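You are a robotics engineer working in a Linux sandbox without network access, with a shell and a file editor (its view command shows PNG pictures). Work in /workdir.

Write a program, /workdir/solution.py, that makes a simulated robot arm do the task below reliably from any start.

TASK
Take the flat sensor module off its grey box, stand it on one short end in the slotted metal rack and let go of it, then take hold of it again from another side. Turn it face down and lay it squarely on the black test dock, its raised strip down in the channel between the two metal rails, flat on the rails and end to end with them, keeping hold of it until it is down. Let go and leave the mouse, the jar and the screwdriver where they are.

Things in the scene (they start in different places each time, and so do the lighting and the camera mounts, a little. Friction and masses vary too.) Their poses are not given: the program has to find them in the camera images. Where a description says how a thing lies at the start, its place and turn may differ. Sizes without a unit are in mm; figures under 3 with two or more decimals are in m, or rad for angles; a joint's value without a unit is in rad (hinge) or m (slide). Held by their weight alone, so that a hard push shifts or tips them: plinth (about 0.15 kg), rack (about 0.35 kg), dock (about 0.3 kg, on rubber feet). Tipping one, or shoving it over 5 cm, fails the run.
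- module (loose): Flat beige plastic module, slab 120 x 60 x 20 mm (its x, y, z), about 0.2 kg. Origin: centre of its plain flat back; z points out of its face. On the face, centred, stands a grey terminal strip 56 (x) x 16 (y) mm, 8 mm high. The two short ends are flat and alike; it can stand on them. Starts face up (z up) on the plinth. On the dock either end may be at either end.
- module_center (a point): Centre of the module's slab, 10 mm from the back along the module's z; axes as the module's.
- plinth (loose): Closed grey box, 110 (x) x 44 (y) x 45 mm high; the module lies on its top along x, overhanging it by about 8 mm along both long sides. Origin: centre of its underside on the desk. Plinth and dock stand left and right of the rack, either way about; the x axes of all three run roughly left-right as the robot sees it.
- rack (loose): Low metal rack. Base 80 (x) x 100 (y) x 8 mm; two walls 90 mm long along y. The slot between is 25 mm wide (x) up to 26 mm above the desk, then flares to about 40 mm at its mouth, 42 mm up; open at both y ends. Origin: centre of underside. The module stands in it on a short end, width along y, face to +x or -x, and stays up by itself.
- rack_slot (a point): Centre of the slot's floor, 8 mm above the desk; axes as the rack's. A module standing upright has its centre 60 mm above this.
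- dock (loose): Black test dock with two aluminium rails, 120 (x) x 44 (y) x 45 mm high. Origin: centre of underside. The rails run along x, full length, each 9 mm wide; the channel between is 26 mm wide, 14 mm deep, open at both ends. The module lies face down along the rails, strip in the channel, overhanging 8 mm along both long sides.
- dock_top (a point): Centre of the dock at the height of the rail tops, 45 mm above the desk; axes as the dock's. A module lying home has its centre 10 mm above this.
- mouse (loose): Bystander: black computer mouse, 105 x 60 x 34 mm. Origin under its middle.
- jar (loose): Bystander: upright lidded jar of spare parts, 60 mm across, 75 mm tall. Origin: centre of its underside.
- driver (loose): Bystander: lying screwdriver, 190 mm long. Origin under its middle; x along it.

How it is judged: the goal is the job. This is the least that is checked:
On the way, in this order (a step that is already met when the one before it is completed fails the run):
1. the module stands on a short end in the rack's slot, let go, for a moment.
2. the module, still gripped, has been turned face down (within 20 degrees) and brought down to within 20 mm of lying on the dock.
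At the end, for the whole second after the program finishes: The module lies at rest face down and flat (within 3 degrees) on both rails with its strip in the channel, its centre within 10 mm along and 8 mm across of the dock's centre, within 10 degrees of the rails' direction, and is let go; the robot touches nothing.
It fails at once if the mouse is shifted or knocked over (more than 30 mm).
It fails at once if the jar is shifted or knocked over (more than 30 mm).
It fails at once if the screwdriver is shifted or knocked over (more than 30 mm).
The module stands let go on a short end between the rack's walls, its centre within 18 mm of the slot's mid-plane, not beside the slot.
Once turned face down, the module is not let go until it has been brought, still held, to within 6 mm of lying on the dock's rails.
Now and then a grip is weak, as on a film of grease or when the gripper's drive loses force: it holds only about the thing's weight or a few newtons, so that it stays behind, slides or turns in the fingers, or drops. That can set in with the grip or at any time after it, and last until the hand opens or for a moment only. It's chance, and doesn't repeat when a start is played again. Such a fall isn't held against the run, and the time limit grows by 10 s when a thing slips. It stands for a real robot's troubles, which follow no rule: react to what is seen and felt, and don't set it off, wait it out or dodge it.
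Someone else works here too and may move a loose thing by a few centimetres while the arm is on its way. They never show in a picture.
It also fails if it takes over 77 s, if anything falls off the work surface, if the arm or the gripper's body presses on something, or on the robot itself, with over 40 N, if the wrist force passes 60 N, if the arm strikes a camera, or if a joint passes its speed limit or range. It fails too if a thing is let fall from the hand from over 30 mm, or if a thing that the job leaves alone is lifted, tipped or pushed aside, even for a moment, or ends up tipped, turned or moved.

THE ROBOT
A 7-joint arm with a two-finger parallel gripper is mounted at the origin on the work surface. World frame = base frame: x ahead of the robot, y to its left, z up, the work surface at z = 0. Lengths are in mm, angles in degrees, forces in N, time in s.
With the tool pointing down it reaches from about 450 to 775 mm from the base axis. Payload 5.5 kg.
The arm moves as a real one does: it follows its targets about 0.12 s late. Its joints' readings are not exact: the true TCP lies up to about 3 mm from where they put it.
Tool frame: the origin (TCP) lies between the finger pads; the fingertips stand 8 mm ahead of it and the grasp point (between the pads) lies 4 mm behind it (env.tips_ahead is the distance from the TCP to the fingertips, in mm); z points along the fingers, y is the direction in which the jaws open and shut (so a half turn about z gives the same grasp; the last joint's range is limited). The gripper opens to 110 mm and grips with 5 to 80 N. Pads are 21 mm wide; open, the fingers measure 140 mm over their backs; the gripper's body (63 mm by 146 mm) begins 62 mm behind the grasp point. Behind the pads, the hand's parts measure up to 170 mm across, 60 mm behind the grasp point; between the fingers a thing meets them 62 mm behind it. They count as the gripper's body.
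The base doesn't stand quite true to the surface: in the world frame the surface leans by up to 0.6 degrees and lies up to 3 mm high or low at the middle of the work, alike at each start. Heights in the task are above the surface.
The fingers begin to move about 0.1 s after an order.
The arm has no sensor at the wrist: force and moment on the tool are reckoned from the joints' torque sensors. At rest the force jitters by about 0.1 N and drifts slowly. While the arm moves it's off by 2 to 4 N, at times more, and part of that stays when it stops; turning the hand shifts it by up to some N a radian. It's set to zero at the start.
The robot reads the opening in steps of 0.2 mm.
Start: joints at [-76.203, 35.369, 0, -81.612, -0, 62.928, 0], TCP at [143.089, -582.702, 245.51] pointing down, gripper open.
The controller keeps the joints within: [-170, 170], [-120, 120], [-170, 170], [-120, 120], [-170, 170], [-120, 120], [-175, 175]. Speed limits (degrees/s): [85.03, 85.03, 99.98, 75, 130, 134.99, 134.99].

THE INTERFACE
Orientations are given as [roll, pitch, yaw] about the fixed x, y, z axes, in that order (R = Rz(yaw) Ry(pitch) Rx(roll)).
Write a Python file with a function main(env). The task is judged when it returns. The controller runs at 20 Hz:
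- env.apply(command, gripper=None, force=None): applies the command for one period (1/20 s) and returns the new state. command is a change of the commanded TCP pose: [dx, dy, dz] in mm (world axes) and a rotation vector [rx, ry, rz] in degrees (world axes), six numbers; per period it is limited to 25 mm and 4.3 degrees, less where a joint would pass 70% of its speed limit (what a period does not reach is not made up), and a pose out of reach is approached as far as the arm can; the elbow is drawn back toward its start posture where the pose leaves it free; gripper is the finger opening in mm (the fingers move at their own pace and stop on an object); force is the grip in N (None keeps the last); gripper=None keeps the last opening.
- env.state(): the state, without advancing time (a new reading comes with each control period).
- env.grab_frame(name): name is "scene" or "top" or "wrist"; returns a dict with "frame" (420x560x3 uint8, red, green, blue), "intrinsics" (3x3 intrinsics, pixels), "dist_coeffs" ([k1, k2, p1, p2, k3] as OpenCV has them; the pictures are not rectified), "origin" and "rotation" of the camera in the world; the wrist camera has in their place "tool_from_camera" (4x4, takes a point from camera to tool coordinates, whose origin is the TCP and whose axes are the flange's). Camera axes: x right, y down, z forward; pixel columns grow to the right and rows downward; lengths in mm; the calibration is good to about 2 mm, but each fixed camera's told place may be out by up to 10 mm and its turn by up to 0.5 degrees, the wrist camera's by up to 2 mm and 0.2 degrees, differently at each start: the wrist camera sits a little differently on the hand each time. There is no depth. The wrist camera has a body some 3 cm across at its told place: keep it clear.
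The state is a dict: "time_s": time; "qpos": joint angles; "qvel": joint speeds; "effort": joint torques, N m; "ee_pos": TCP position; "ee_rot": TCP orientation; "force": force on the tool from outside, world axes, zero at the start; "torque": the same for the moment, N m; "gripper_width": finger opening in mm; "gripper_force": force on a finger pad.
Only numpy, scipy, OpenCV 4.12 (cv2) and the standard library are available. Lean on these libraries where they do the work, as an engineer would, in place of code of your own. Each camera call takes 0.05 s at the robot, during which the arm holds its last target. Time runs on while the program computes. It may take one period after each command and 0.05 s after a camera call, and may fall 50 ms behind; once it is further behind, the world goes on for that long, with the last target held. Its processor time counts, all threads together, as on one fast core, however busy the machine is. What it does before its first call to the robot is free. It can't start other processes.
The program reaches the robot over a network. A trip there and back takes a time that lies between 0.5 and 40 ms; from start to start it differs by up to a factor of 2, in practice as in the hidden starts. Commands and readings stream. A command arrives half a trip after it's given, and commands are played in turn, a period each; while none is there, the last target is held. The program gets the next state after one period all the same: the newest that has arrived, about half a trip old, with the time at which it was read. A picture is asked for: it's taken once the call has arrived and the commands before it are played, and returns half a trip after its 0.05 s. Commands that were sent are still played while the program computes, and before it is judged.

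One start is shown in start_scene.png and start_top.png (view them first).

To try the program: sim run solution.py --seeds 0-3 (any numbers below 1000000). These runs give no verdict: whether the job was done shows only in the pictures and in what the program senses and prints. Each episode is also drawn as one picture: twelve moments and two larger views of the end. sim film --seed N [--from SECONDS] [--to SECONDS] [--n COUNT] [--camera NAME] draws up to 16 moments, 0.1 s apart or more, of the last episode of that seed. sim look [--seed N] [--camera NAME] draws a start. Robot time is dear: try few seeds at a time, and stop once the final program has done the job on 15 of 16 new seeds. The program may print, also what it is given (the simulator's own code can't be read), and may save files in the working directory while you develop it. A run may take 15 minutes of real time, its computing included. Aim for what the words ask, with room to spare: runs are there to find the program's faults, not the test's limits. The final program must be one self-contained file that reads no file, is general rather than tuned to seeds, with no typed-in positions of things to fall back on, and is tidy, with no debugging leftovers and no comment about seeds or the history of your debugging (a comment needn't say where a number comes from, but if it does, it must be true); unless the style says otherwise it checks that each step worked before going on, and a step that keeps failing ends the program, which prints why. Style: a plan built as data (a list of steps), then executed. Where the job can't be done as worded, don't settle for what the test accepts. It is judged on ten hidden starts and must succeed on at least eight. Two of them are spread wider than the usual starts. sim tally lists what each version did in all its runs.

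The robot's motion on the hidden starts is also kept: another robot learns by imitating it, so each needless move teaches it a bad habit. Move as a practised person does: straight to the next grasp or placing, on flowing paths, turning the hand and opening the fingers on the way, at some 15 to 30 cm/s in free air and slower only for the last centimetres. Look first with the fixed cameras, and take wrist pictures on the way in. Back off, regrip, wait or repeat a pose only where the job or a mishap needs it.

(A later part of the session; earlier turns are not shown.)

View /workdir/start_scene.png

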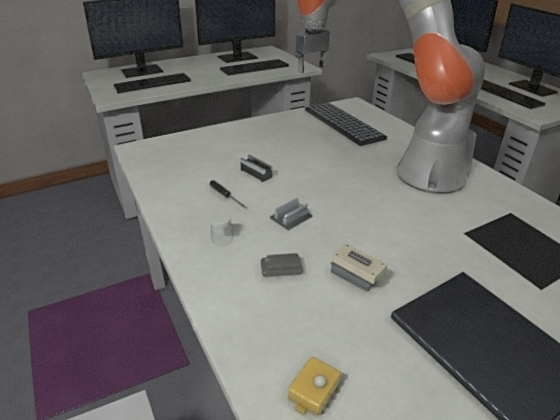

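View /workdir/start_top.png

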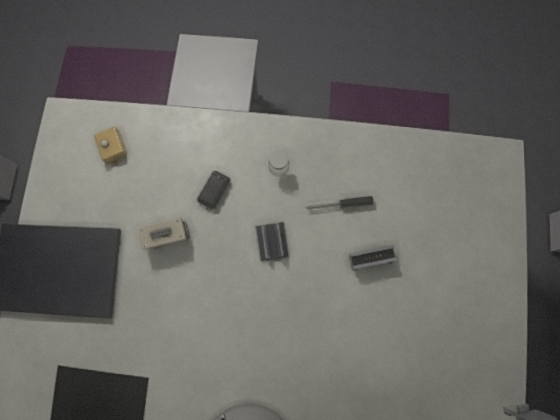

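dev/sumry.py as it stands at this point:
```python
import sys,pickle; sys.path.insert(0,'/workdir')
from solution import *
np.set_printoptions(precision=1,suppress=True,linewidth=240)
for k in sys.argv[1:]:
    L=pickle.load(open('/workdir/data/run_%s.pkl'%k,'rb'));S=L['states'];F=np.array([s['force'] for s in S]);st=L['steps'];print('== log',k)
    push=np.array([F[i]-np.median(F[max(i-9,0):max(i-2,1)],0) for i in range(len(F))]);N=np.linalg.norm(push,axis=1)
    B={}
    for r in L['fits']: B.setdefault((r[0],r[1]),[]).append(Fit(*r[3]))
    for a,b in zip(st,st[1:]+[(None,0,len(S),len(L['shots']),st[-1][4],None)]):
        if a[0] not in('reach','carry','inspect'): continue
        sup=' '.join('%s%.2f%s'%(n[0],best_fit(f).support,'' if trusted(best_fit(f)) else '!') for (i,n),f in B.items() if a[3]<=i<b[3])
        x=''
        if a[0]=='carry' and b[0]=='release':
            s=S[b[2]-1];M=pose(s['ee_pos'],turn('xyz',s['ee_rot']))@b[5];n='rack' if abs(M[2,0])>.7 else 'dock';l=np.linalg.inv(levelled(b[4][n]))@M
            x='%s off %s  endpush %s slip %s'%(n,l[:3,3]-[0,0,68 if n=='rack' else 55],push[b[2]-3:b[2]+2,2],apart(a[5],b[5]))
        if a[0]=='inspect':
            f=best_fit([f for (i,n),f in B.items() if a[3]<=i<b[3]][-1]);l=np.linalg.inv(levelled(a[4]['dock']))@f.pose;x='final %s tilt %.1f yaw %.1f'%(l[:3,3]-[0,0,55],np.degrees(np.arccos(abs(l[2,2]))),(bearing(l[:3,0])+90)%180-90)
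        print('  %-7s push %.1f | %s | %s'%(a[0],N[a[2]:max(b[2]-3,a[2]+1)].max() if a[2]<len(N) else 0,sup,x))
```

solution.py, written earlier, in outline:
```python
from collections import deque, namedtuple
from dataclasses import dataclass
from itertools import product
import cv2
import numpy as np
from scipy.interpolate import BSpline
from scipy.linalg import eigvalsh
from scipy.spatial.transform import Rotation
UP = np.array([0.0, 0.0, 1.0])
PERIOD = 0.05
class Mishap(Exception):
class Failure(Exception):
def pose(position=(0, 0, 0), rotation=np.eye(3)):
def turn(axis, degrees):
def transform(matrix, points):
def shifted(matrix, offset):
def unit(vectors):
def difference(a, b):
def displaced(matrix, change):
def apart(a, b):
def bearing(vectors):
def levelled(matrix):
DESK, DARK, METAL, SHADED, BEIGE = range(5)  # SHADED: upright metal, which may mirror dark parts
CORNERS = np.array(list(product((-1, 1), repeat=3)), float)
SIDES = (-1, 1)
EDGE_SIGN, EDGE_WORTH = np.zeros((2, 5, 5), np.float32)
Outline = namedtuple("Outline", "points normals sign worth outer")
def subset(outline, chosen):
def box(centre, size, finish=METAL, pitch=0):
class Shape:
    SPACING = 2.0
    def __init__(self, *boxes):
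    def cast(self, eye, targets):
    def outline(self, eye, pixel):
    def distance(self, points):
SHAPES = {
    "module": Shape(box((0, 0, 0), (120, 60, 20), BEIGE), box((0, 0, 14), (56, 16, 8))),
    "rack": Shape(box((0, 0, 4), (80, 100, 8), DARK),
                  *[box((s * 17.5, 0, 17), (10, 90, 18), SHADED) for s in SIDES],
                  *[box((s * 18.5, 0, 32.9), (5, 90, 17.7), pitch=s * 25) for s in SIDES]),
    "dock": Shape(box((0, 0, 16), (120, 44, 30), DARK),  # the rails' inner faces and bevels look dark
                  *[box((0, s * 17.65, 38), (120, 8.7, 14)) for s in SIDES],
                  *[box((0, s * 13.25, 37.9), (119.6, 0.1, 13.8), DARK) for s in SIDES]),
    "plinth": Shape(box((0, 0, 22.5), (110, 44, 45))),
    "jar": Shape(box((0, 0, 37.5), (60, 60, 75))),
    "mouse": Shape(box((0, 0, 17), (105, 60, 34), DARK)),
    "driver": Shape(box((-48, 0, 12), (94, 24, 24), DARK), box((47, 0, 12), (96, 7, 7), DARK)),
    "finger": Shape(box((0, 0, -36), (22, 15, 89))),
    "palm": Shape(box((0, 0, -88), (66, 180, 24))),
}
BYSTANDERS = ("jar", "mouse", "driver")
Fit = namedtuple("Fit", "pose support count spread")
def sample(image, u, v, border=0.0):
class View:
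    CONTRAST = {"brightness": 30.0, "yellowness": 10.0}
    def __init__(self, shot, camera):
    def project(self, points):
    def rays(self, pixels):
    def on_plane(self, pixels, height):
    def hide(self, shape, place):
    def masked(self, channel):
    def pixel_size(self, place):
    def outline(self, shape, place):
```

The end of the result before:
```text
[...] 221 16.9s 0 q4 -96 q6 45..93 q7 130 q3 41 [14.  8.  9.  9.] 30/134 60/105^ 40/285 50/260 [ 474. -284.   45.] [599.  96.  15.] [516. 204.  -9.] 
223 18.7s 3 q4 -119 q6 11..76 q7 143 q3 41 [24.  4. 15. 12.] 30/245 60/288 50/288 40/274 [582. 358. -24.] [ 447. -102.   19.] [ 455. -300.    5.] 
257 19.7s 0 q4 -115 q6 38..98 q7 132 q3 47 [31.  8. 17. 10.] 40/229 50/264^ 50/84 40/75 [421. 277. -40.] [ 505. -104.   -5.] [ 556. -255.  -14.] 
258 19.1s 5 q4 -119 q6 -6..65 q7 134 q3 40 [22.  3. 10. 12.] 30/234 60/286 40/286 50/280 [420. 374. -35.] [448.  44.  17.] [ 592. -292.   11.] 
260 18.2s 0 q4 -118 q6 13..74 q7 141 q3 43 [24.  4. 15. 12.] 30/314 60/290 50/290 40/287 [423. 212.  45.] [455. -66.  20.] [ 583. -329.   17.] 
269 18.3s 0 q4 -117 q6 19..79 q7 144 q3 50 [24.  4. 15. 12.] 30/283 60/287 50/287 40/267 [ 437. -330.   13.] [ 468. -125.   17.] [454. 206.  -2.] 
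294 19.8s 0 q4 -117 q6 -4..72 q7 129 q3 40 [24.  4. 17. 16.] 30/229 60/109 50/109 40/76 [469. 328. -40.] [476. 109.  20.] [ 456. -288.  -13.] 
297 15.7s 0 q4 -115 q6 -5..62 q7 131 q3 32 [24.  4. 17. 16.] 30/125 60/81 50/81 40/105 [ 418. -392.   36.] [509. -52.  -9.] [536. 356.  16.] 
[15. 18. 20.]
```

```bash
cd /workdir && awk 'length>108{print FILENAME": "FNR": "length}' solution.py; wc -l solution.py; python3 -m pyflakes solution.py 2>&1 | head; python3 - <<'E'
import ast,re,collections
s=open('/workdir/solution.py').read();t=ast.parse(s)
names=set()
for n in ast.walk(t):
    if isinstance(n,(ast.FunctionDef,ast.ClassDef)): names.add(n.name)
    if isinstance(n,ast.Name) and isinstance(n.ctx,ast.Store): names.add(n.id)
    if isinstance(n,ast.Attribute) and isinstance(n.ctx,ast.Store): names.add(n.attr)
    if isinstance(n,ast.alias): names.add(n.name)
    if isinstance(n,ast.arg): names.add(n.arg)
print([n for n in names if len(re.findall(r'\b'+re.escape(n)+r'\b',s))<2])
E
grep -n "refine(" solution.py | grep -v "refine(\[view\]"; sim run dev/traced.py --seeds 55,84,129
```

```text
solution.py: 272: 109
solution.py: 703: 110
solution.py: 708: 110
solution.py: 789: 115
solution.py: 844: 110
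1211 solution.py
['numpy', 'main']
313:def refine(views, shape, start, sigma, axes=np.eye(3), reaches=(5, 3, 2, 1.5), expected=None):
seed 55: ran (16.87 s, 0.29 s of it while the program computed)
  peaks (forces smoothed over 0.04 s; joint_speed as a share of its limit): {'wrist_N': 14.77, 'joint_speed': 0.62}; upsets: ['rack was moved 21 mm at 5.0 s']
  printed:
    The module lies face down on the dock.
    log 34 plan@0.0 reach@0.0 grip@4.0 carry@4.2 release@8.1 reach@8.3 grip@10.8 carry@11.1 release@14.7 withdraw@14.9 inspect@15.5
seed 84: ran (18.83 s, 0.44 s of it while the program computed)
  peaks (forces smoothed over 0.04 s; joint_speed as a share of its limit): {'wrist_N': 12.96, 'joint_speed': 0.63}
  printed:
    The module lies face down on the dock.
    log 35 plan@0.0 reach@0.0 grip@5.3 carry@5.6 release@9.3 reach@9.5 grip@12.0 carry@12.3 release@16.6 withdraw@16.8 inspect@17.5
seed 129: ran (21.94 s, 0.75 s of it while the program computed)
  peaks (forces smoothed over 0.04 s; joint_speed as a share of its limit): {'wrist_N': 17.29, 'joint_speed': 0.64}
  printed:
    8.0 s: the module has not come down on the rack
    11.1 s: the hand has bumped into something
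    The module lies face down on the dock.
    log 36 plan@0.0 reach@0.0 grip@4.1 carry@4.4 recover@8.0 plan@8.2 carry@8.2 release@10.8 reach@11.0 recover@11.1 plan@13.3 reach@13.3 grip@15.7 carry@16.0 release@19.7 withdraw@19.9 inspect@20.6
seed 55 drawn, picture: /workdir/pics/film_38_55.png
seed 84 drawn, picture: /workdir/pics/film_38_84.png
seed 129 drawn, picture: /workdir/pics/film_38_129.png
3 run
```

```bash
cd /workdir && python3 dev/sumry.py 34 35 36; python3 dev/show.py 36 s 6.5 11.6; python3 dev/show.py 36 f | head -60
```

View /workdir/pics/film_38_129.png

```text
== log 34
  reach   push 3.2 | m0.99 m1.00 m0.84 | 
  carry   push 5.1 | m0.77 m0.83 r0.23! m0.66 r0.64 m0.68 r0.82 | rack off [ 0.7 -0.1  0.8]  endpush [ 0.5 15.  19.9  6.6  0.8] slip [1.7 1. ]
  reach   push 2.8 | m0.96 | 
  carry   push 4.9 | m0.89 m0.88 d0.88 m0.86 d0.87 m0.84 d0.86 | dock off [0.1 0.  1.2]  endpush [ 0.1  5.6 10.8  5.4  0.7] slip [1.  0.4]
  inspect push 0.0 | m1.00 | final [ 1.  -0.1  0.4] tilt 0.4 yaw 0.2
== log 35
  reach   push 2.8 | m1.00! m0.98 m0.98 | 
  carry   push 4.7 | m0.99 m1.00 r0.60 m1.00 r0.83 m0.97 r0.78 | rack off [ 0.6 -0.1  1.6]  endpush [-0.6 11.7 16.2  4.8  0.9] slip [1.5 0.4]
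  reach   push 3.4 | m0.82 | 
  carry   push 4.9 | m0.73 m0.89 d0.89 m0.86 d0.82 m0.87 d0.78 | dock off [ 0.  -0.   0.4]  endpush [ 0.7  4.8  5.4  2.7 -0.3] slip [0.9 0.5]
  inspect push 0.0 | m1.00 | final [ 0.2 -0.  -0.5] tilt 0.5 yaw -0.2
== log 36
  reach   push 3.6 | m0.89 m0.93 m0.95 | 
  carry   push 4.3 | m0.86 m0.99 r0.77 m0.98 r0.68 m0.98 r0.77 m0.33! | 
  carry   push 4.8 | m0.96 r0.63 m0.99 r0.73 m1.00 r0.70 m0.99 r0.59 | rack off [ 0.6 -2.6  1.5]  endpush [ 0.7 14.3 21.6 14.8 12.8] slip [8.8 1.3]
  reach   push 13.1 |  | 
  reach   push 3.8 | m1.00! m0.78 m0.80 | 
  carry   push 4.9 | m0.69 m0.77 d0.84 m0.63 d0.89 m0.56 d0.79 | dock off [-0.5 -2.7  0. ]  endpush [ 2.2  9.7 14.4 12.1 10.8] slip [2.4 0.9]
  inspect push 0.0 | m1.00 | final [ 0.1 -5.2 -0.4] tilt 0.5 yaw 0.1
6.50 [451.3  21.7 118.8] cmd [-77.9 142.2  14.7  55.8  14.8 -21.3] F [ 0.9  0.4 -2.3] w 59.8 gf 41.9 42
6.55 [447.4  28.8 119.8] cmd [-78.  142.3   6.   55.9  15.8 -20.3] F [ 1.1  1.7 -0.8] w 59.8 gf 41.9 42
6.60 [443.6  35.9 120.5] cmd [-78.  142.3  -5.8  56.   16.7 -19.2] F [ 0.2  0.7 -2.2] w 59.8 gf 41.9 42
6.71 [437.   48.  121.1] cmd [-32.8 124.4 -23.4  44.5  13.8 -16.2] F [-0.4  1.7 -2.8] w 60.0 gf 26.8 42
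6.76 [435.6  52.  120.9] cmd [-20.3 116.2 -36.5  40.4  12.9 -14.6] F [ 2.1  2.1 -0.7] w 60.0 gf 26.8 42
6.81 [434.4  57.  119.9] cmd [-17.6 109.  -51.7  37.8  12.5 -13.1] F [ 0.6  1.1 -1.1] w 60.0 gf 26.8 42
6.86 [433.3  62.3 118.1] cmd [-18.7 101.4 -73.8  35.5  12.  -11.6] F [-0.1  2.4 -2. ] w 60.0 gf 26.8 42
6.91 [432.3  67.5 115.5] cmd [ -15.7   83.4 -101.    29.3   10.2   -9.1] F [-0.5  3.5 -1.7] w 60.0 gf 26.8 42
6.96 [431.4  72.3 111.8] cmd [  -5.6   51.5 -112.5   17.5    6.2   -5.5] F [ 0.2  3.1 -1.4] w 60.0 gf 26.8 42
7.06 [430.3  78.4 104. ] cmd [   1.5   22.6 -128.4    7.6    3.2   -2.8] F [ 0.4  2.6 -1.9] w 60.0 gf 18.0 42
7.11 [430.2  79.9 100.3] cmd [   7.8    0.8 -131.4   -0.2    0.6   -0.7] F [-0.6  2.8 -1.6] w 60.0 gf 18.0 42
7.16 [430.4  80.7  95.2] cmd [   6.2   -1.9 -111.5   -0.9    0.3   -0.3] F [-1.2  2.3 -1.1] w 60.0 gf 18.0 42
7.26 [430.8  81.2  85.9] cmd [  4.1  -3.7 -94.   -0.9   0.2  -0.2] F [-0.8  4.  -1.8] w 60.0 gf 18.1 42
7.31 [430.9  81.2  82.6] cmd [  2.7  -4.  -80.1  -0.8   0.1  -0.1] F [-0.8  3.3 -2.1] w 60.0 gf 18.1 42
7.36 [431.1  81.1  78.9] cmd [  1.8  -3.7 -68.8  -0.7   0.1  -0. ] F [ 0.   2.8 -1.7] w 60.0 gf 18.1 42
7.41 [431.2  80.9  75.2] cmd [  1.2  -3.1 -59.3  -0.5   0.1   0. ] F [ 0.7  1.7 -3.1] w 60.0 gf 18.1 42
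7.46 [431.3  80.8  71.8] cmd [  0.8  -2.4 -51.3  -0.4   0.    0. ] F [ 0.4  2.2 -2.7] w 60.0 gf 18.1 42
7.51 [431.4  80.6  68.8] cmd [  0.5  -1.9 -44.4  -0.3   0.    0. ] F [ 0.3  2.2 -3.4] w 60.0 gf 18.1 42
7.56 [431.4  80.5  66.1] cmd [  0.3  -1.4 -38.5  -0.2   0.    0. ] F [-0.4  2.7 -4.4] w 60.0 gf 18.1 42
7.61 [431.5  80.4  63.9] cmd [  0.2  -1.  -33.3  -0.2   0.    0. ] F [ 0.9  2.9 -3.3] w 60.0 gf 18.1 42
7.66 [431.5  80.3  61.9] cmd [  0.1  -0.8 -28.8  -0.1   0.    0. ] F [ 0.2  2.4 -2.9] w 60.0 gf 18.1 42
7.71 [431.5  80.3  60.1] cmd [  0.1  -0.5 -25.   -0.1   0.    0. ] F [-0.3  2.6 -2.5] w 60.0 gf 18.1 42
7.76 [431.5  80.2  58.6] cmd [  0.1  -0.4 -21.6  -0.1   0.    0. ] F [-0.3  2.5 -2.6] w 60.0 gf 18.1 42
7.81 [431.5  80.2  57.3] cmd [  0.   -0.3 -18.7  -0.    0.    0. ] F [-0.2  2.3 -2.8] w 60.0 gf 18.1 42
7.86 [431.5  80.2  56.2] cmd [  0.   -0.2 -16.1  -0.    0.    0. ] F [-0.3  2.4 -2.4] w 60.0 gf 18.1 42
7.91 [431.5  80.2  55.2] cmd [  0.   -0.1 -13.9  -0.    0.    0. ] F [-0.7  2.8  1.4] w 60.0 gf 18.1 42
7.96 [431.5  80.2  54.6] cmd [ 0.3 -0.6 41.5 -0.1  0.1 -0.2] F [0.3 3.4 0.3] w 60.0 gf 18.1 42
8.06 [431.5  80.1  55.1] cmd [0. 0. 0. 0. 0. 0.] F [ 0.1  2.8 -1.9] w 60.0 gf 18.1 42
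8.11 [431.5  80.1  55.4] cmd [0. 0. 0. 0. 0. 0.] F [-0.3  2.7 -2.2] w 60.0 gf 18.1 42
8.16 [431.5  80.1  55.5] cmd [0. 0. 0. 0. 0. 0.] F [-0.7  2.9 -2.3] w 60.0 gf 18.1 42
8.32 [431.5  80.1  55.6] cmd [ 0.  0. 40.  0. -0. -0.] F [-0.3  3.1 -2.8] w 60.0 gf 19.0 42
8.37 [431.5  80.1  56.4] cmd [ 0.  0. 80.  0.  0.  0.] F [-1.1  3.2 -4.5] w 60.0 gf 19.0 42
8.42 [431.5  80.1  58.5] cmd [  0.  -0. 120.   0.   0.   0.] F [-1.3  3.1 -5.6] w 60.0 gf 19.0 42
8.47 [431.5  80.1  62.5] cmd [  0.   0. 160.   0.   0.   0.] F [-1.6  2.6 -5.6] w 60.0 gf 19.0 42
8.52 [431.5  80.1  68.3] cmd [  0.   0. 200.  -0.   0.   0.] F [-1.3  2.3 -5.4] w 60.0 gf 19.0 42
8.71 [431.6  80.   85.1] cmd [ -0.   0. 240.   0.   0.   0.] F [-0.5  3.9 -6.8] w 60.0 gf 19.0 42
8.76 [431.5  80.   89.8] cmd [  0.    0.  231.7  -0.6   1.9   1. ] F [-1.4  3.7 -7.5] w 60.0 gf 19.0 42
8.81 [431.6  80.   98.2] cmd [  0.    0.1 185.   -2.3   7.4   3.7] F [-0.3  2.3 -4.6] w 59.8 gf 42.0 42
8.86 [431.6  80.  107.7] cmd [  0.1   0.1 134.8  -4.   13.    6.6] F [-0.   3.  -2.1] w 59.8 gf 42.0 42
8.91 [431.6  80.  116.1] cmd [ 0.1  0.2 80.4 -5.2 17.4  8.8] F [-0.1  2.6 -1.2] w 59.8 gf 42.0 42
9.01 [431.7  80.  126.3] cmd [-0.   0.6 44.2 -8.7 23.3 11. ] F [-0.6  2.2 -1.7] w 59.8 gf 26.9 42
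9.06 [431.5  80.  128.7] cmd [-0.   0.6 15.6 -8.8 22.7 10.6] F [-0.3  2.3 -2.5] w 59.8 gf 26.9 42
9.11 [431.5  80.1 130.4] cmd [-0.   0.6 14.2 -6.  12.2  5.3] F [-0.1  2.8 -1.9] w 59.8 gf 26.9 42
9.16 [431.6  80.1 131.6] cmd [-0.   1.  24.3 -4.7 -1.  -2.1] F [ 0.7  4.3 -2.5] w 59.8 gf 26.9 42
9.21 [431.7  80.2 132.8] cmd [ -0.    0.7  16.8   1.2 -18.2 -10.3] F [ 2.2  3.3 -2.8] w 59.8 gf 26.9 42
9.26 [431.8  80.3 133.9] cmd [ -0.    0.6   3.8   3.6 -25.6 -13.9] F [ 1.9  3.2 -1.7] w 59.8 gf 26.9 42
9.31 [431.8  80.4 134.5] cmd [ -0.    0.4 -43.7   2.8 -18.7 -10.1] F [ 1.3  3.6 -1.3] w 59.8 gf 26.9 42
9.36 [432.   80.3 133.9] cmd [ -0.    0.4 -98.    2.3 -15.2  -8.2] F [ 0.4  4.3 -1.1] w 59.8 gf 26.9 42
9.41 [432.8  80.  131.2] cmd [  -0.     0.2 -154.5    1.6  -10.6   -5.7] F [-0.   3.5 -0.1] w 59.8 gf 26.9 42
9.46 [433.5  79.6 126.3] cmd [  -0.     0.1 -176.2    0.8   -5.2   -2.8] F [ 0.3  2.1 -0.3] w 59.8 gf 26.9 42
9.56 [433.9  79.3 114.6] cmd [  -0.3   -1.  -149.8    0.2   -1.5   -0.8] F [ 0.2  3.2 -2.9] w 60.0 gf 18.5 42
9.61 [433.9  79.3 109.7] cmd [  -0.3   -1.3 -129.5    0.    -0.1   -0.1] F [ 0.   3.1 -2.1] w 60.0 gf 18.5 42
9.66 [434.   79.3 103.9] cmd [  -0.3   -1.3 -111.6    0.    -0.     0. ] F [ 0.1  2.7 -2.3] w 60.0 gf 18.5 42
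9.76 [433.9  79.2  94.2] cmd [  0.8   2.8 -97.1   0.3  -0.2   0.2] F [-0.4  1.3 -2. ] w 60.0 gf 18.5 42
9.81 [434.   79.3  90.8] cmd [  1.1   4.2 -84.1   0.3  -0.3   0.3] F [-0.5  2.3 -1. ] w 60.0 gf 18.5 42
9.86 [434.   79.4  86.9] cmd [  1.2   4.3 -72.6   0.3  -0.2   0.3] F [-0.4  2.1 -2. ] w 60.0 gf 18.5 42
9.91 [434.1  79.6  83.1] cmd [  1.    3.8 -62.6   0.3  -0.2   0.2] F [-0.8  1.5 -3.1] w 60.0 gf 18.5 42
9.96 [434.1  79.8  79.5] cmd [  0.8   3.1 -54.    0.2  -0.2   0.2] F [ 0.1  3.1 -2.7] w 60.0 gf 18.5 42
10.01 [434.1  79.9  76.3] cmd [  0.7   2.5 -46.5   0.2  -0.1   0.1] F [ 0.8  3.9 -2.5] w 60.0 gf 18.5 42
10.06 [434.2  80.1  73.6] cmd [  0.5   1.9 -40.    0.1  -0.1   0.1] F [ 0.6  2.5 -2.6] w 60.0 gf 18.5 42
10.11 [434.2  80.2  71.2] cmd [  0.4   1.4 -34.5   0.1  -0.1   0.1] F [ 0.9  2.5 -2.9] w 60.0 gf 18.5 42
10.16 [434.2  80.3  69.1] cmd [  0.3   1.  -29.7   0.1  -0.1   0.1] F [-0.1  3.4 -3.1] w 60.0 gf 18.5 42
10.21 [434.3  80.4  67.3] cmd [  0.2   0.7 -25.5   0.1  -0.    0. ] F [ 1.1  3.3 -3.1] w 60.0 gf 18.5 42
10.26 [434.3  80.5  65.7] cmd [  0.1   0.5 -22.    0.   -0.    0. ] F [ 0.   2.7 -3.3] w 60.0 gf 18.5 42
10.31 [434.3  80.5  64.4] cmd [  0.1   0.4 -18.9   0.   -0.    0. ] F [-0.1  2.5 -3. ] w 60.0 gf 18.5 42
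10.36 [434.3  80.5  63.2] cmd [  0.1   0.3 -16.3   0.   -0.    0. ] F [-0.1  2.9 -1.9] w 60.0 gf 18.5 42
10.41 [434.3  80.6  62.2] cmd [  0.1   0.2 -14.1   0.   -0.    0. ] F [-0.4  2.6 -1.5] w 60.0 gf 18.5 42
10.46 [434.3  80.6  61.4] cmd [  0.    0.1 -12.1   0.   -0.    0. ] F [-0.1  2.6 -1.8] w 60.0 gf 18.5 42
10.51 [434.3  80.6  60.7] cmd [  0.    0.1 -10.4   0.   -0.    0. ] F [-0.4  2.3 -2.3] w 60.0 gf 18.5 42
10.56 [434.3  80.6  60. ] cmd [ 0.   0.1 -9.6  0.  -0.   0. ] F [-0.4  2.1 -1.9] w 60.0 gf 18.5 42
10.61 [434.3  80.6  59.5] cmd [ 0.   0.  -9.1  0.  -0.   0. ] F [-0.1  1.9 -1.4] w 60.0 gf 18.5 42
10.66 [434.3  80.6  59. ] cmd [ 0.  0. -9.  0. -0.  0.] F [-0.2  1.7 -1.6] w 60.0 gf 18.5 42
10.71 [434.3  80.8  58.8] cmd [ 0.  0. -9.  0. -0.  0.] F [-0.6  0.5 12.4] w 60.0 gf 18.5 42
10.76 [434.4  81.   58.7] cmd [ 56.3 -19.1  14.6   1.7   0.8   2.7] F [-3.4  0.3 19.7] w 60.0 gf 18.5 42
10.81 [435.1  80.9  58.8] cmd [0. 0. 0. 0. 0. 0.] F [-2.8  4.2 13. ] w 60.0 gf 18.5 91.774
10.86 [436.1  80.6  58.8] cmd [0. 0. 0. 0. 0. 0.] F [-2.9  4.2 11.2] w 60.0 gf 18.5 91.774
10.91 [436.7  80.   58.4] cmd [0. 0. 0. 0. 0. 0.] F [-1.7  3.  -1.3] w 69.0 gf 0.0 91.774
10.96 [437.   79.8  58.3] cmd [0. 0. 0. 0. 0. 0.] F [-1.7  3.5 -1.6] w 83.0 gf 0.0 91.774
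11.01 [437.1  79.7  58.4] cmd [ -9.3 -33.   20.7   0.    0.    0. ] F [-1.5  4.4 -1.7] w 88.8 gf 0.0 92
11.06 [436.8  79.1  58.8] cmd [-18.7 -65.9  41.3   0.    0.    0. ] F [-0.9  4.9 -2.5] w 90.8 gf 0.0 92
11.11 [436.6  77.6  59.6] cmd [107.4 101.6 -96.6   1.5   1.6   3.2] F [-2.   0.6 -0.3] w 91.5 gf 0.0 92
11.16 [438.   77.7  58.9] cmd [0. 0. 0. 0. 0. 0.] F [-0.2  2.2 -2.2] w 92.0 gf 0.0 92
11.21 [439.7  78.7  57.7] cmd [0. 0. 0. 0. 0. 0.] F [ 0.3  2.7 -2.1] w 92.0 gf 0.0 92
11.26 [440.5  79.4  57.1] cmd [0. 0. 0. 0. 0. 0.] F [-0.8  3.2 -2.4] w 92.0 gf 0.0 92
11.31 [440.8  79.7  56.9] cmd [ -5.3 -19.   34.8  -0.   -0.    0. ] F [-0.8  3.7 -2.7] w 92.0 gf 0.0 92
11.36 [440.8  79.4  57.4] cmd [-10.5 -37.9  69.7   0.    0.    0. ] F [-1.4  3.1 -2.8] w 92.0 gf 0.0 92
11.41 [440.6  78.5  59.2] cmd [-15.8 -56.9 104.5   0.    0.   -0. ] F [ 0.1  2.8 -3.8] w 92.0 gf 0.0 92
11.46 [440.1  76.6  62.6] cmd [-21.1 -75.8 139.3  -0.   -0.    0. ] F [ 1.4  3.6 -2.6] w 92.0 gf 0.0 92
11.51 [439.4  74.   67.6] cmd [-14.3 -51.7  95.2  -0.1   0.    0. ] F [ 1.5  2.6 -2.3] w 92.0 gf 0.0 92
11.56 [438.7  71.   72.9] cmd [ -8.6 -39.1  91.5  -7.1   3.4   0.8] F [ 0.8  2.4 -1.9] w 92.0 gf 0.0 92
2 2.84 reach module (4) [ 538.1 -142.1   54.4] up [-0. -0. 90.] yaw -139.8 sup 0.89 n 66 spr 1.9 hand [64.4 53.7 76.8] 62.6
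3 3.15 reach module (1) [ 537.4 -141.3   53.8] up [-0.  0. 90.] yaw -139.7 sup 0.93 n 108 spr 0.9 hand [39.8 15.7 65.2] 60.7
4 3.40 reach module (1) [ 537.2 -141.5   53. ] up [-0.1 -0.  89.9] yaw -139.8 sup 0.95 n 103 spr 0.7 hand [27.5  1.1 41. ] 60.1
5 4.70 carry module (1) [ 538.3 -139.9   69.9] up [-0.6 -0.1 89.4] yaw -139.4 sup 0.86 n 98 spr 0.7 hand [ 13.3   1.7 -11.7] 60.5
6 6.60 carry module (1) [443.   36.8 138.4] up [72.6 -8.6 15. ] yaw 171.3 sup 0.99 n 98 spr 0.6 hand [ 13.2   1.9 -12. ] 60.3
6 6.60 carry rack (4) [432.6  77.4  -2.5] up [-0.   0.  89.9] yaw 164.1 sup 0.77 n 113 spr 0.8
7 6.96 carry module (1) [432.   68.8 129.4] up [86.9 -1.9  2.5] yaw 165.3 sup 0.98 n 98 spr 0.6 hand [ 13.1   1.9 -12.1] 60.1
7 6.96 carry rack (5) [432.3  76.   -1.7] up [ 0.1 -0.  89.9] yaw 164.1 sup 0.68 n 145 spr 0.4
8 7.16 carry module (1) [431.2  76.1 112.7] up [89.8 -0.1 -0.1] yaw 164.3 sup 0.98 n 99 spr 0.6 hand [ 13.1   1.9 -12.3] 60.0
8 7.16 carry rack (1) [432.1  75.1  -0.8] up [ 0.1 -0.1 89.9] yaw 164.1 sup 0.77 n 99 spr 0.5
9 7.96 carry module (8) [432.3  75.8  72.1] up [89.9  0.  -0.1] yaw 164.1 sup 0.33 n 45 spr 1.7 hand [ 13.1   1.9 -12.3] 60.0
10 8.16 recover module (8) [432.3  75.4  73. ] up [89.9  0.   0.1] yaw 164.1 sup 0.36 n 46 spr 1.7 hand [ 13.    1.9 -12.5] 60.0
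11 8.52 carry module (8) [432.2  75.   81.5] up [89.5  0.2 -0.5] yaw 164.2 sup 0.96 n 59 spr 0.7 hand [  9.2   2.  -10.7] 59.5
11 8.52 carry rack (5) [432.1  74.9  -1.5] up [-0.  0. 90.] yaw 164.1 sup 0.63 n 105 spr 0.4
12 8.91 carry module (8) [432.2  74.4 124.9] up [88.5  0.8 -1.3] yaw 164.5 sup 0.99 n 113 spr 0.6 hand [ 5.   1.9 -9. ] 58.4
12 8.91 carry rack (1) [431.9  74.7  -1.6] up [-0.1 -0.1 89.8] yaw 163.8 sup 0.73 n 116 spr 0.4
13 9.46 carry module (1) [434.3  74.4 135.2] up [88.9  1.   0.4] yaw 164.5 sup 1.00 n 113 spr 0.5 hand [ 5.1  2.  -8.8] 58.7
13 9.46 carry rack (1) [431.8  74.3  -1.5] up [-0.1 -0.2 89.8] yaw 163.8 sup 0.70 n 124 spr 0.6
14 9.66 carry module (1) [434.6  74.  112.8] up [89.8  0.2  0.1] yaw 164.0 sup 0.99 n 113 spr 0.5 hand [ 5.   2.  -8.8] 58.8
14 9.66 carry rack (5) [432.2  76.   -1.9] up [-0.1 -0.  89.9] yaw 164.1 sup 0.59 n 143 spr 0.4
15 13.31 recover rack (4) [433.5  77.   -4.3] up [ 0.1 -0.1 89.9] yaw 163.6 sup 0.52 n 231 spr 1.3
15 13.31 recover dock (4) [609.5 352.   -0. ] up [ 0.  0. 90.] yaw 174.6 sup 0.00 n 0 spr inf
15 13.31 recover module (56) [437.9  78.2  65.5] up [-88.7   0.7  -1.1] yaw -15.4 sup 0.91 n 70 spr 1.4 hand [-19.5 -20.7 138. ] 0.9
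16 14.38 reach module (4) [434.3  76.5  63.1] up [-87.6  -2.2   1. ] yaw -15.1 sup 1.00 n 64 spr 3.3 hand [ 19.5 -11.  113.4] 23.4
17 14.68 reach module (4) [436.9  76.6  63.4] up [-89.4   0.5   0.4] yaw -15.3 sup 0.78 n 52 spr 1.5 hand [26.9 -2.7 81.5] 36.5
18 14.98 reach module (5) [436.4  76.1  63.8] up [-89.    0.4   0.9] yaw -15.5 sup 0.80 n 60 spr 1.7 hand [16.6 -1.6 45.7] 38.5
19 16.28 carry module (8) [438.7  76.2  76.4] up [-89.5   0.3  -0.4] yaw -15.7 sup 0.69 n 81 spr 1.5 hand [ 0.4  1.7 -5.1] 41.3
20 18.03 carry module (1) [580.5 302.1 112.9] up [-16.5  -2.4 -73.4] yaw -6.8 sup 0.77 n 116 spr 0.3 hand [ 0.1  1.8 -4.7] 40.8
20 18.03 carry dock (4) [621.4 350.9  -2. ] up [-0.1  0.  89.9] yaw 174.0 sup 0.84 n 134 spr 1.0
21 18.39 carry module (1) [611.5 339.8  99.6] up [ -3.6  -0.4 -86.4] yaw -5.8 sup 0.63 n 112 spr 0.4 hand [-0.   1.7 -4.7] 41.0
21 18.39 carry dock (1) [622.  352.2  -1.5] up [-0.2 -0.  89.8] yaw 173.8 sup 0.89 n 198 spr 0.5
22 18.69 carry module (1) [622.9 350.1  79.5] up [ -0.2   0.  -89.8] yaw -6.0 sup 0.56 n 111 spr 0.4 hand [-0.2  1.7 -4.7] 40.8
22 18.69 carry dock (1) [621.6 351.7  -0.7] up [-0.4 -0.  89.6] yaw 173.9 sup 0.79 n 178 spr 0.5
23 20.59 inspect module (1) [626.8 351.2  53.9] up [ -0.4   0.2 -89.5] yaw -6.0 sup 1.00 n 87 spr 0.8 hand [ 0.9  1.3 64.5] 40.4
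```

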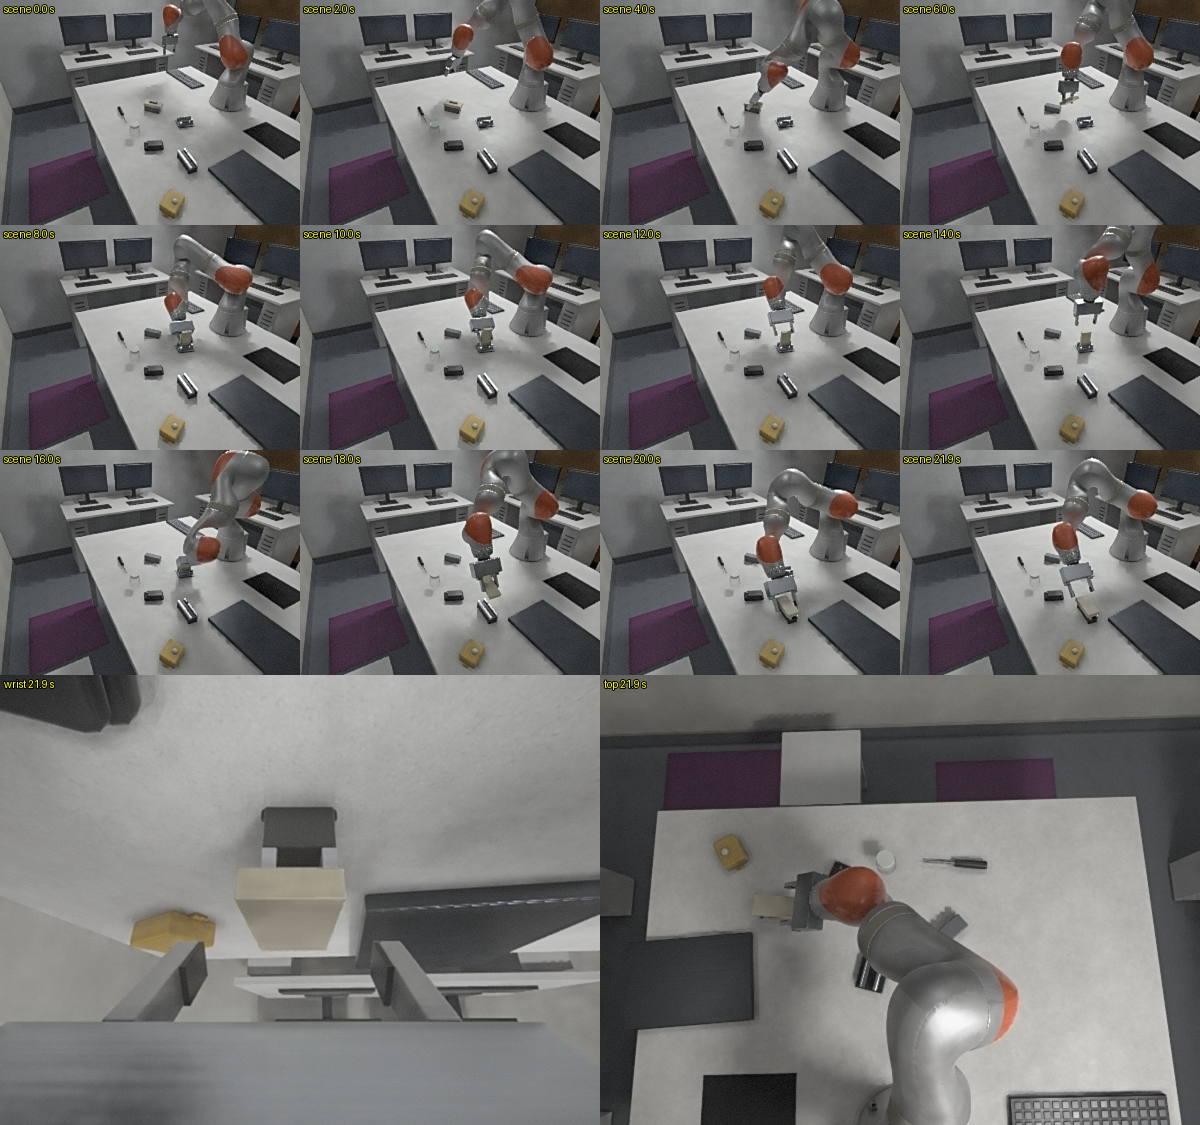

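```bash
cd /workdir && cat > dev/gap.py <<'E'
import sys,pickle; sys.path.insert(0,'.')
from solution import *
np.set_printoptions(precision=1,suppress=True,linewidth=200)
for k in sys.argv[1:]:
    L=pickle.load(open('data/run_%s.pkl'%k,'rb'));S=L['states'];s0=L['shots'][0][2]
    T=pose(s0['ee_pos'],turn('xyz',s0['ee_rot']));tr=[coordinates(T)]*2;rows=[]
    for s in S:
        T=displaced(T,s['cmd']);tr.append(coordinates(T,tr[-1][5]))
        trail=np.array(tr[-8:])*METRIC;here=coordinates(pose(s['ee_pos'],turn('xyz',s['ee_rot'])),tr[-1][5])*METRIC
        legs=np.diff(trail,axis=0);al=np.clip(((here-trail[:-1])*legs).sum(1)/((legs**2).sum(1)+1e-9),0,1)
        g=min(here-trail[:-1]-al[:,None]*legs,key=np.linalg.norm)
        rows.append((np.linalg.norm(legs[-1])/.05,np.linalg.norm(legs,axis=1).max()/.05,np.linalg.norm(g)))
        if k=='36' and 8.9<s['time_s']<9.7: print('%.2f'%s['time_s'],np.array(s['qpos']),g)
    R=np.array(rows)
    print(k,*[np.percentile(R[(R[:,c]>=a)&(R[:,c]<b),2],[50,100]) for c in (0,1) for a,b in((0,20),(20,60),(60,150),(150,999))])
E
python3 dev/gap.py 30 31 32 33 34 35 36; python3 dev/show.py 36 f 8 >/dev/null
```

View /workdir/dev/m.png

```text
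30 [0.  0.3] [0.1 0.4] [0.3 1.6] [0.8 2. ] [0.  0.1] [0.1 0.2] [0.1 1.3] [0.8 2. ]
31 [0.  0.2] [0.1 1. ] [0.2 1.3] [0.7 2. ] [0.  0.1] [0.  0.3] [0.1 1.3] [0.7 2. ]
32 [0.  0.2] [0.1 0.4] [0.2 1.5] [0.7 2. ] [0.  0.1] [0.  0.2] [0.1 1.3] [0.7 2. ]
33 [0.3 0.5] [0.2 0.5] [0.5 1.7] [0.6 2.4] [0.1 0.4] [0.2 0.4] [0.4 1.2] [0.6 2.4]
34 [0.1 0.3] [0.1 0.5] [0.3 1.8] [0.8 1.9] [0.1 0.1] [0.1 0.2] [0.1 1.2] [0.8 1.9]
35 [0.1 0.3] [0.1 0.3] [0.3 1.7] [0.6 1.6] [0.  0.1] [0.1 0.2] [0.1 1.2] [0.6 1.7]
8.91 [ -60.    60.6   45.  -119.5   38.4   32.3   41.3] [ 0.1 -0.2 -0.2 -0.2  1.  -0.1]
9.01 [ -59.1   58.1   44.7 -119.4   38.4   34.1   43.6] [ 0.2 -0.2 -0.7 -0.2  0.6  0.1]
9.06 [ -58.5   57.2   44.3 -119.1   38.3   35.    44.7] [ 0.  -0.1 -1.  -0.2  0.3 -0. ]
9.11 [ -57.5   56.3   43.7 -118.7   38.    36.    46.1] [-0.  -0.1 -0.9 -0.1  0.3 -0.1]
9.16 [ -56.7   55.4   43.1 -118.3   37.7   36.9   47.4] [ 0.1 -0.1 -0.4 -0.2  0.  -0. ]
9.21 [ -56.1   54.8   42.7 -118.1   37.7   37.3   48.1] [ 0.2 -0.   0.4 -0.6 -0.3 -0.1]
9.26 [ -56.2   54.6   42.8 -118.3   37.9   37.1   47.9] [ 0.3 -0.  -0.7  0.5 -0.1  0.3]
9.31 [ -56.8   54.7   43.4 -118.9   38.4   36.3   47. ] [ 0.3  0.  -0.6  0.2 -0.   0.3]
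9.36 [ -57.6   55.3   44.  -119.4   38.9   35.2   45.7] [ 0.5 -0.  -1.3  0.2 -0.   0.3]
9.41 [ -58.3   56.2   44.4 -119.7   39.3   34.1   44.3] [ 1.3 -0.4 -1.2  0.1  1.6  0.3]
9.46 [ -58.9   57.4   44.7 -119.8   39.5   33.    42.9] [ 2.  -0.8 -0.6  0.1  1.9  0.3]
9.56 [ -59.4   59.7   44.7 -119.8   39.6   31.3   40.8] [ 2.4 -1.1 -0.1  0.2  1.1  0.1]
9.61 [ -59.4   60.6   44.5 -119.7   39.5   30.8   40.1] [ 2.4 -1.1 -0.   0.2  0.9  0.2]
9.66 [ -59.4   61.5   44.3 -119.5   39.4   30.3   39.4] [ 2.5 -1.1  0.   0.2  0.8  0.2]
36 [2.7 3. ] [2.6 3. ] [2.6 3.1] [1.2 3.8] [2.7 2.7] [2.7 2.7] [2.6 2.8] [2.6 3.8]
```

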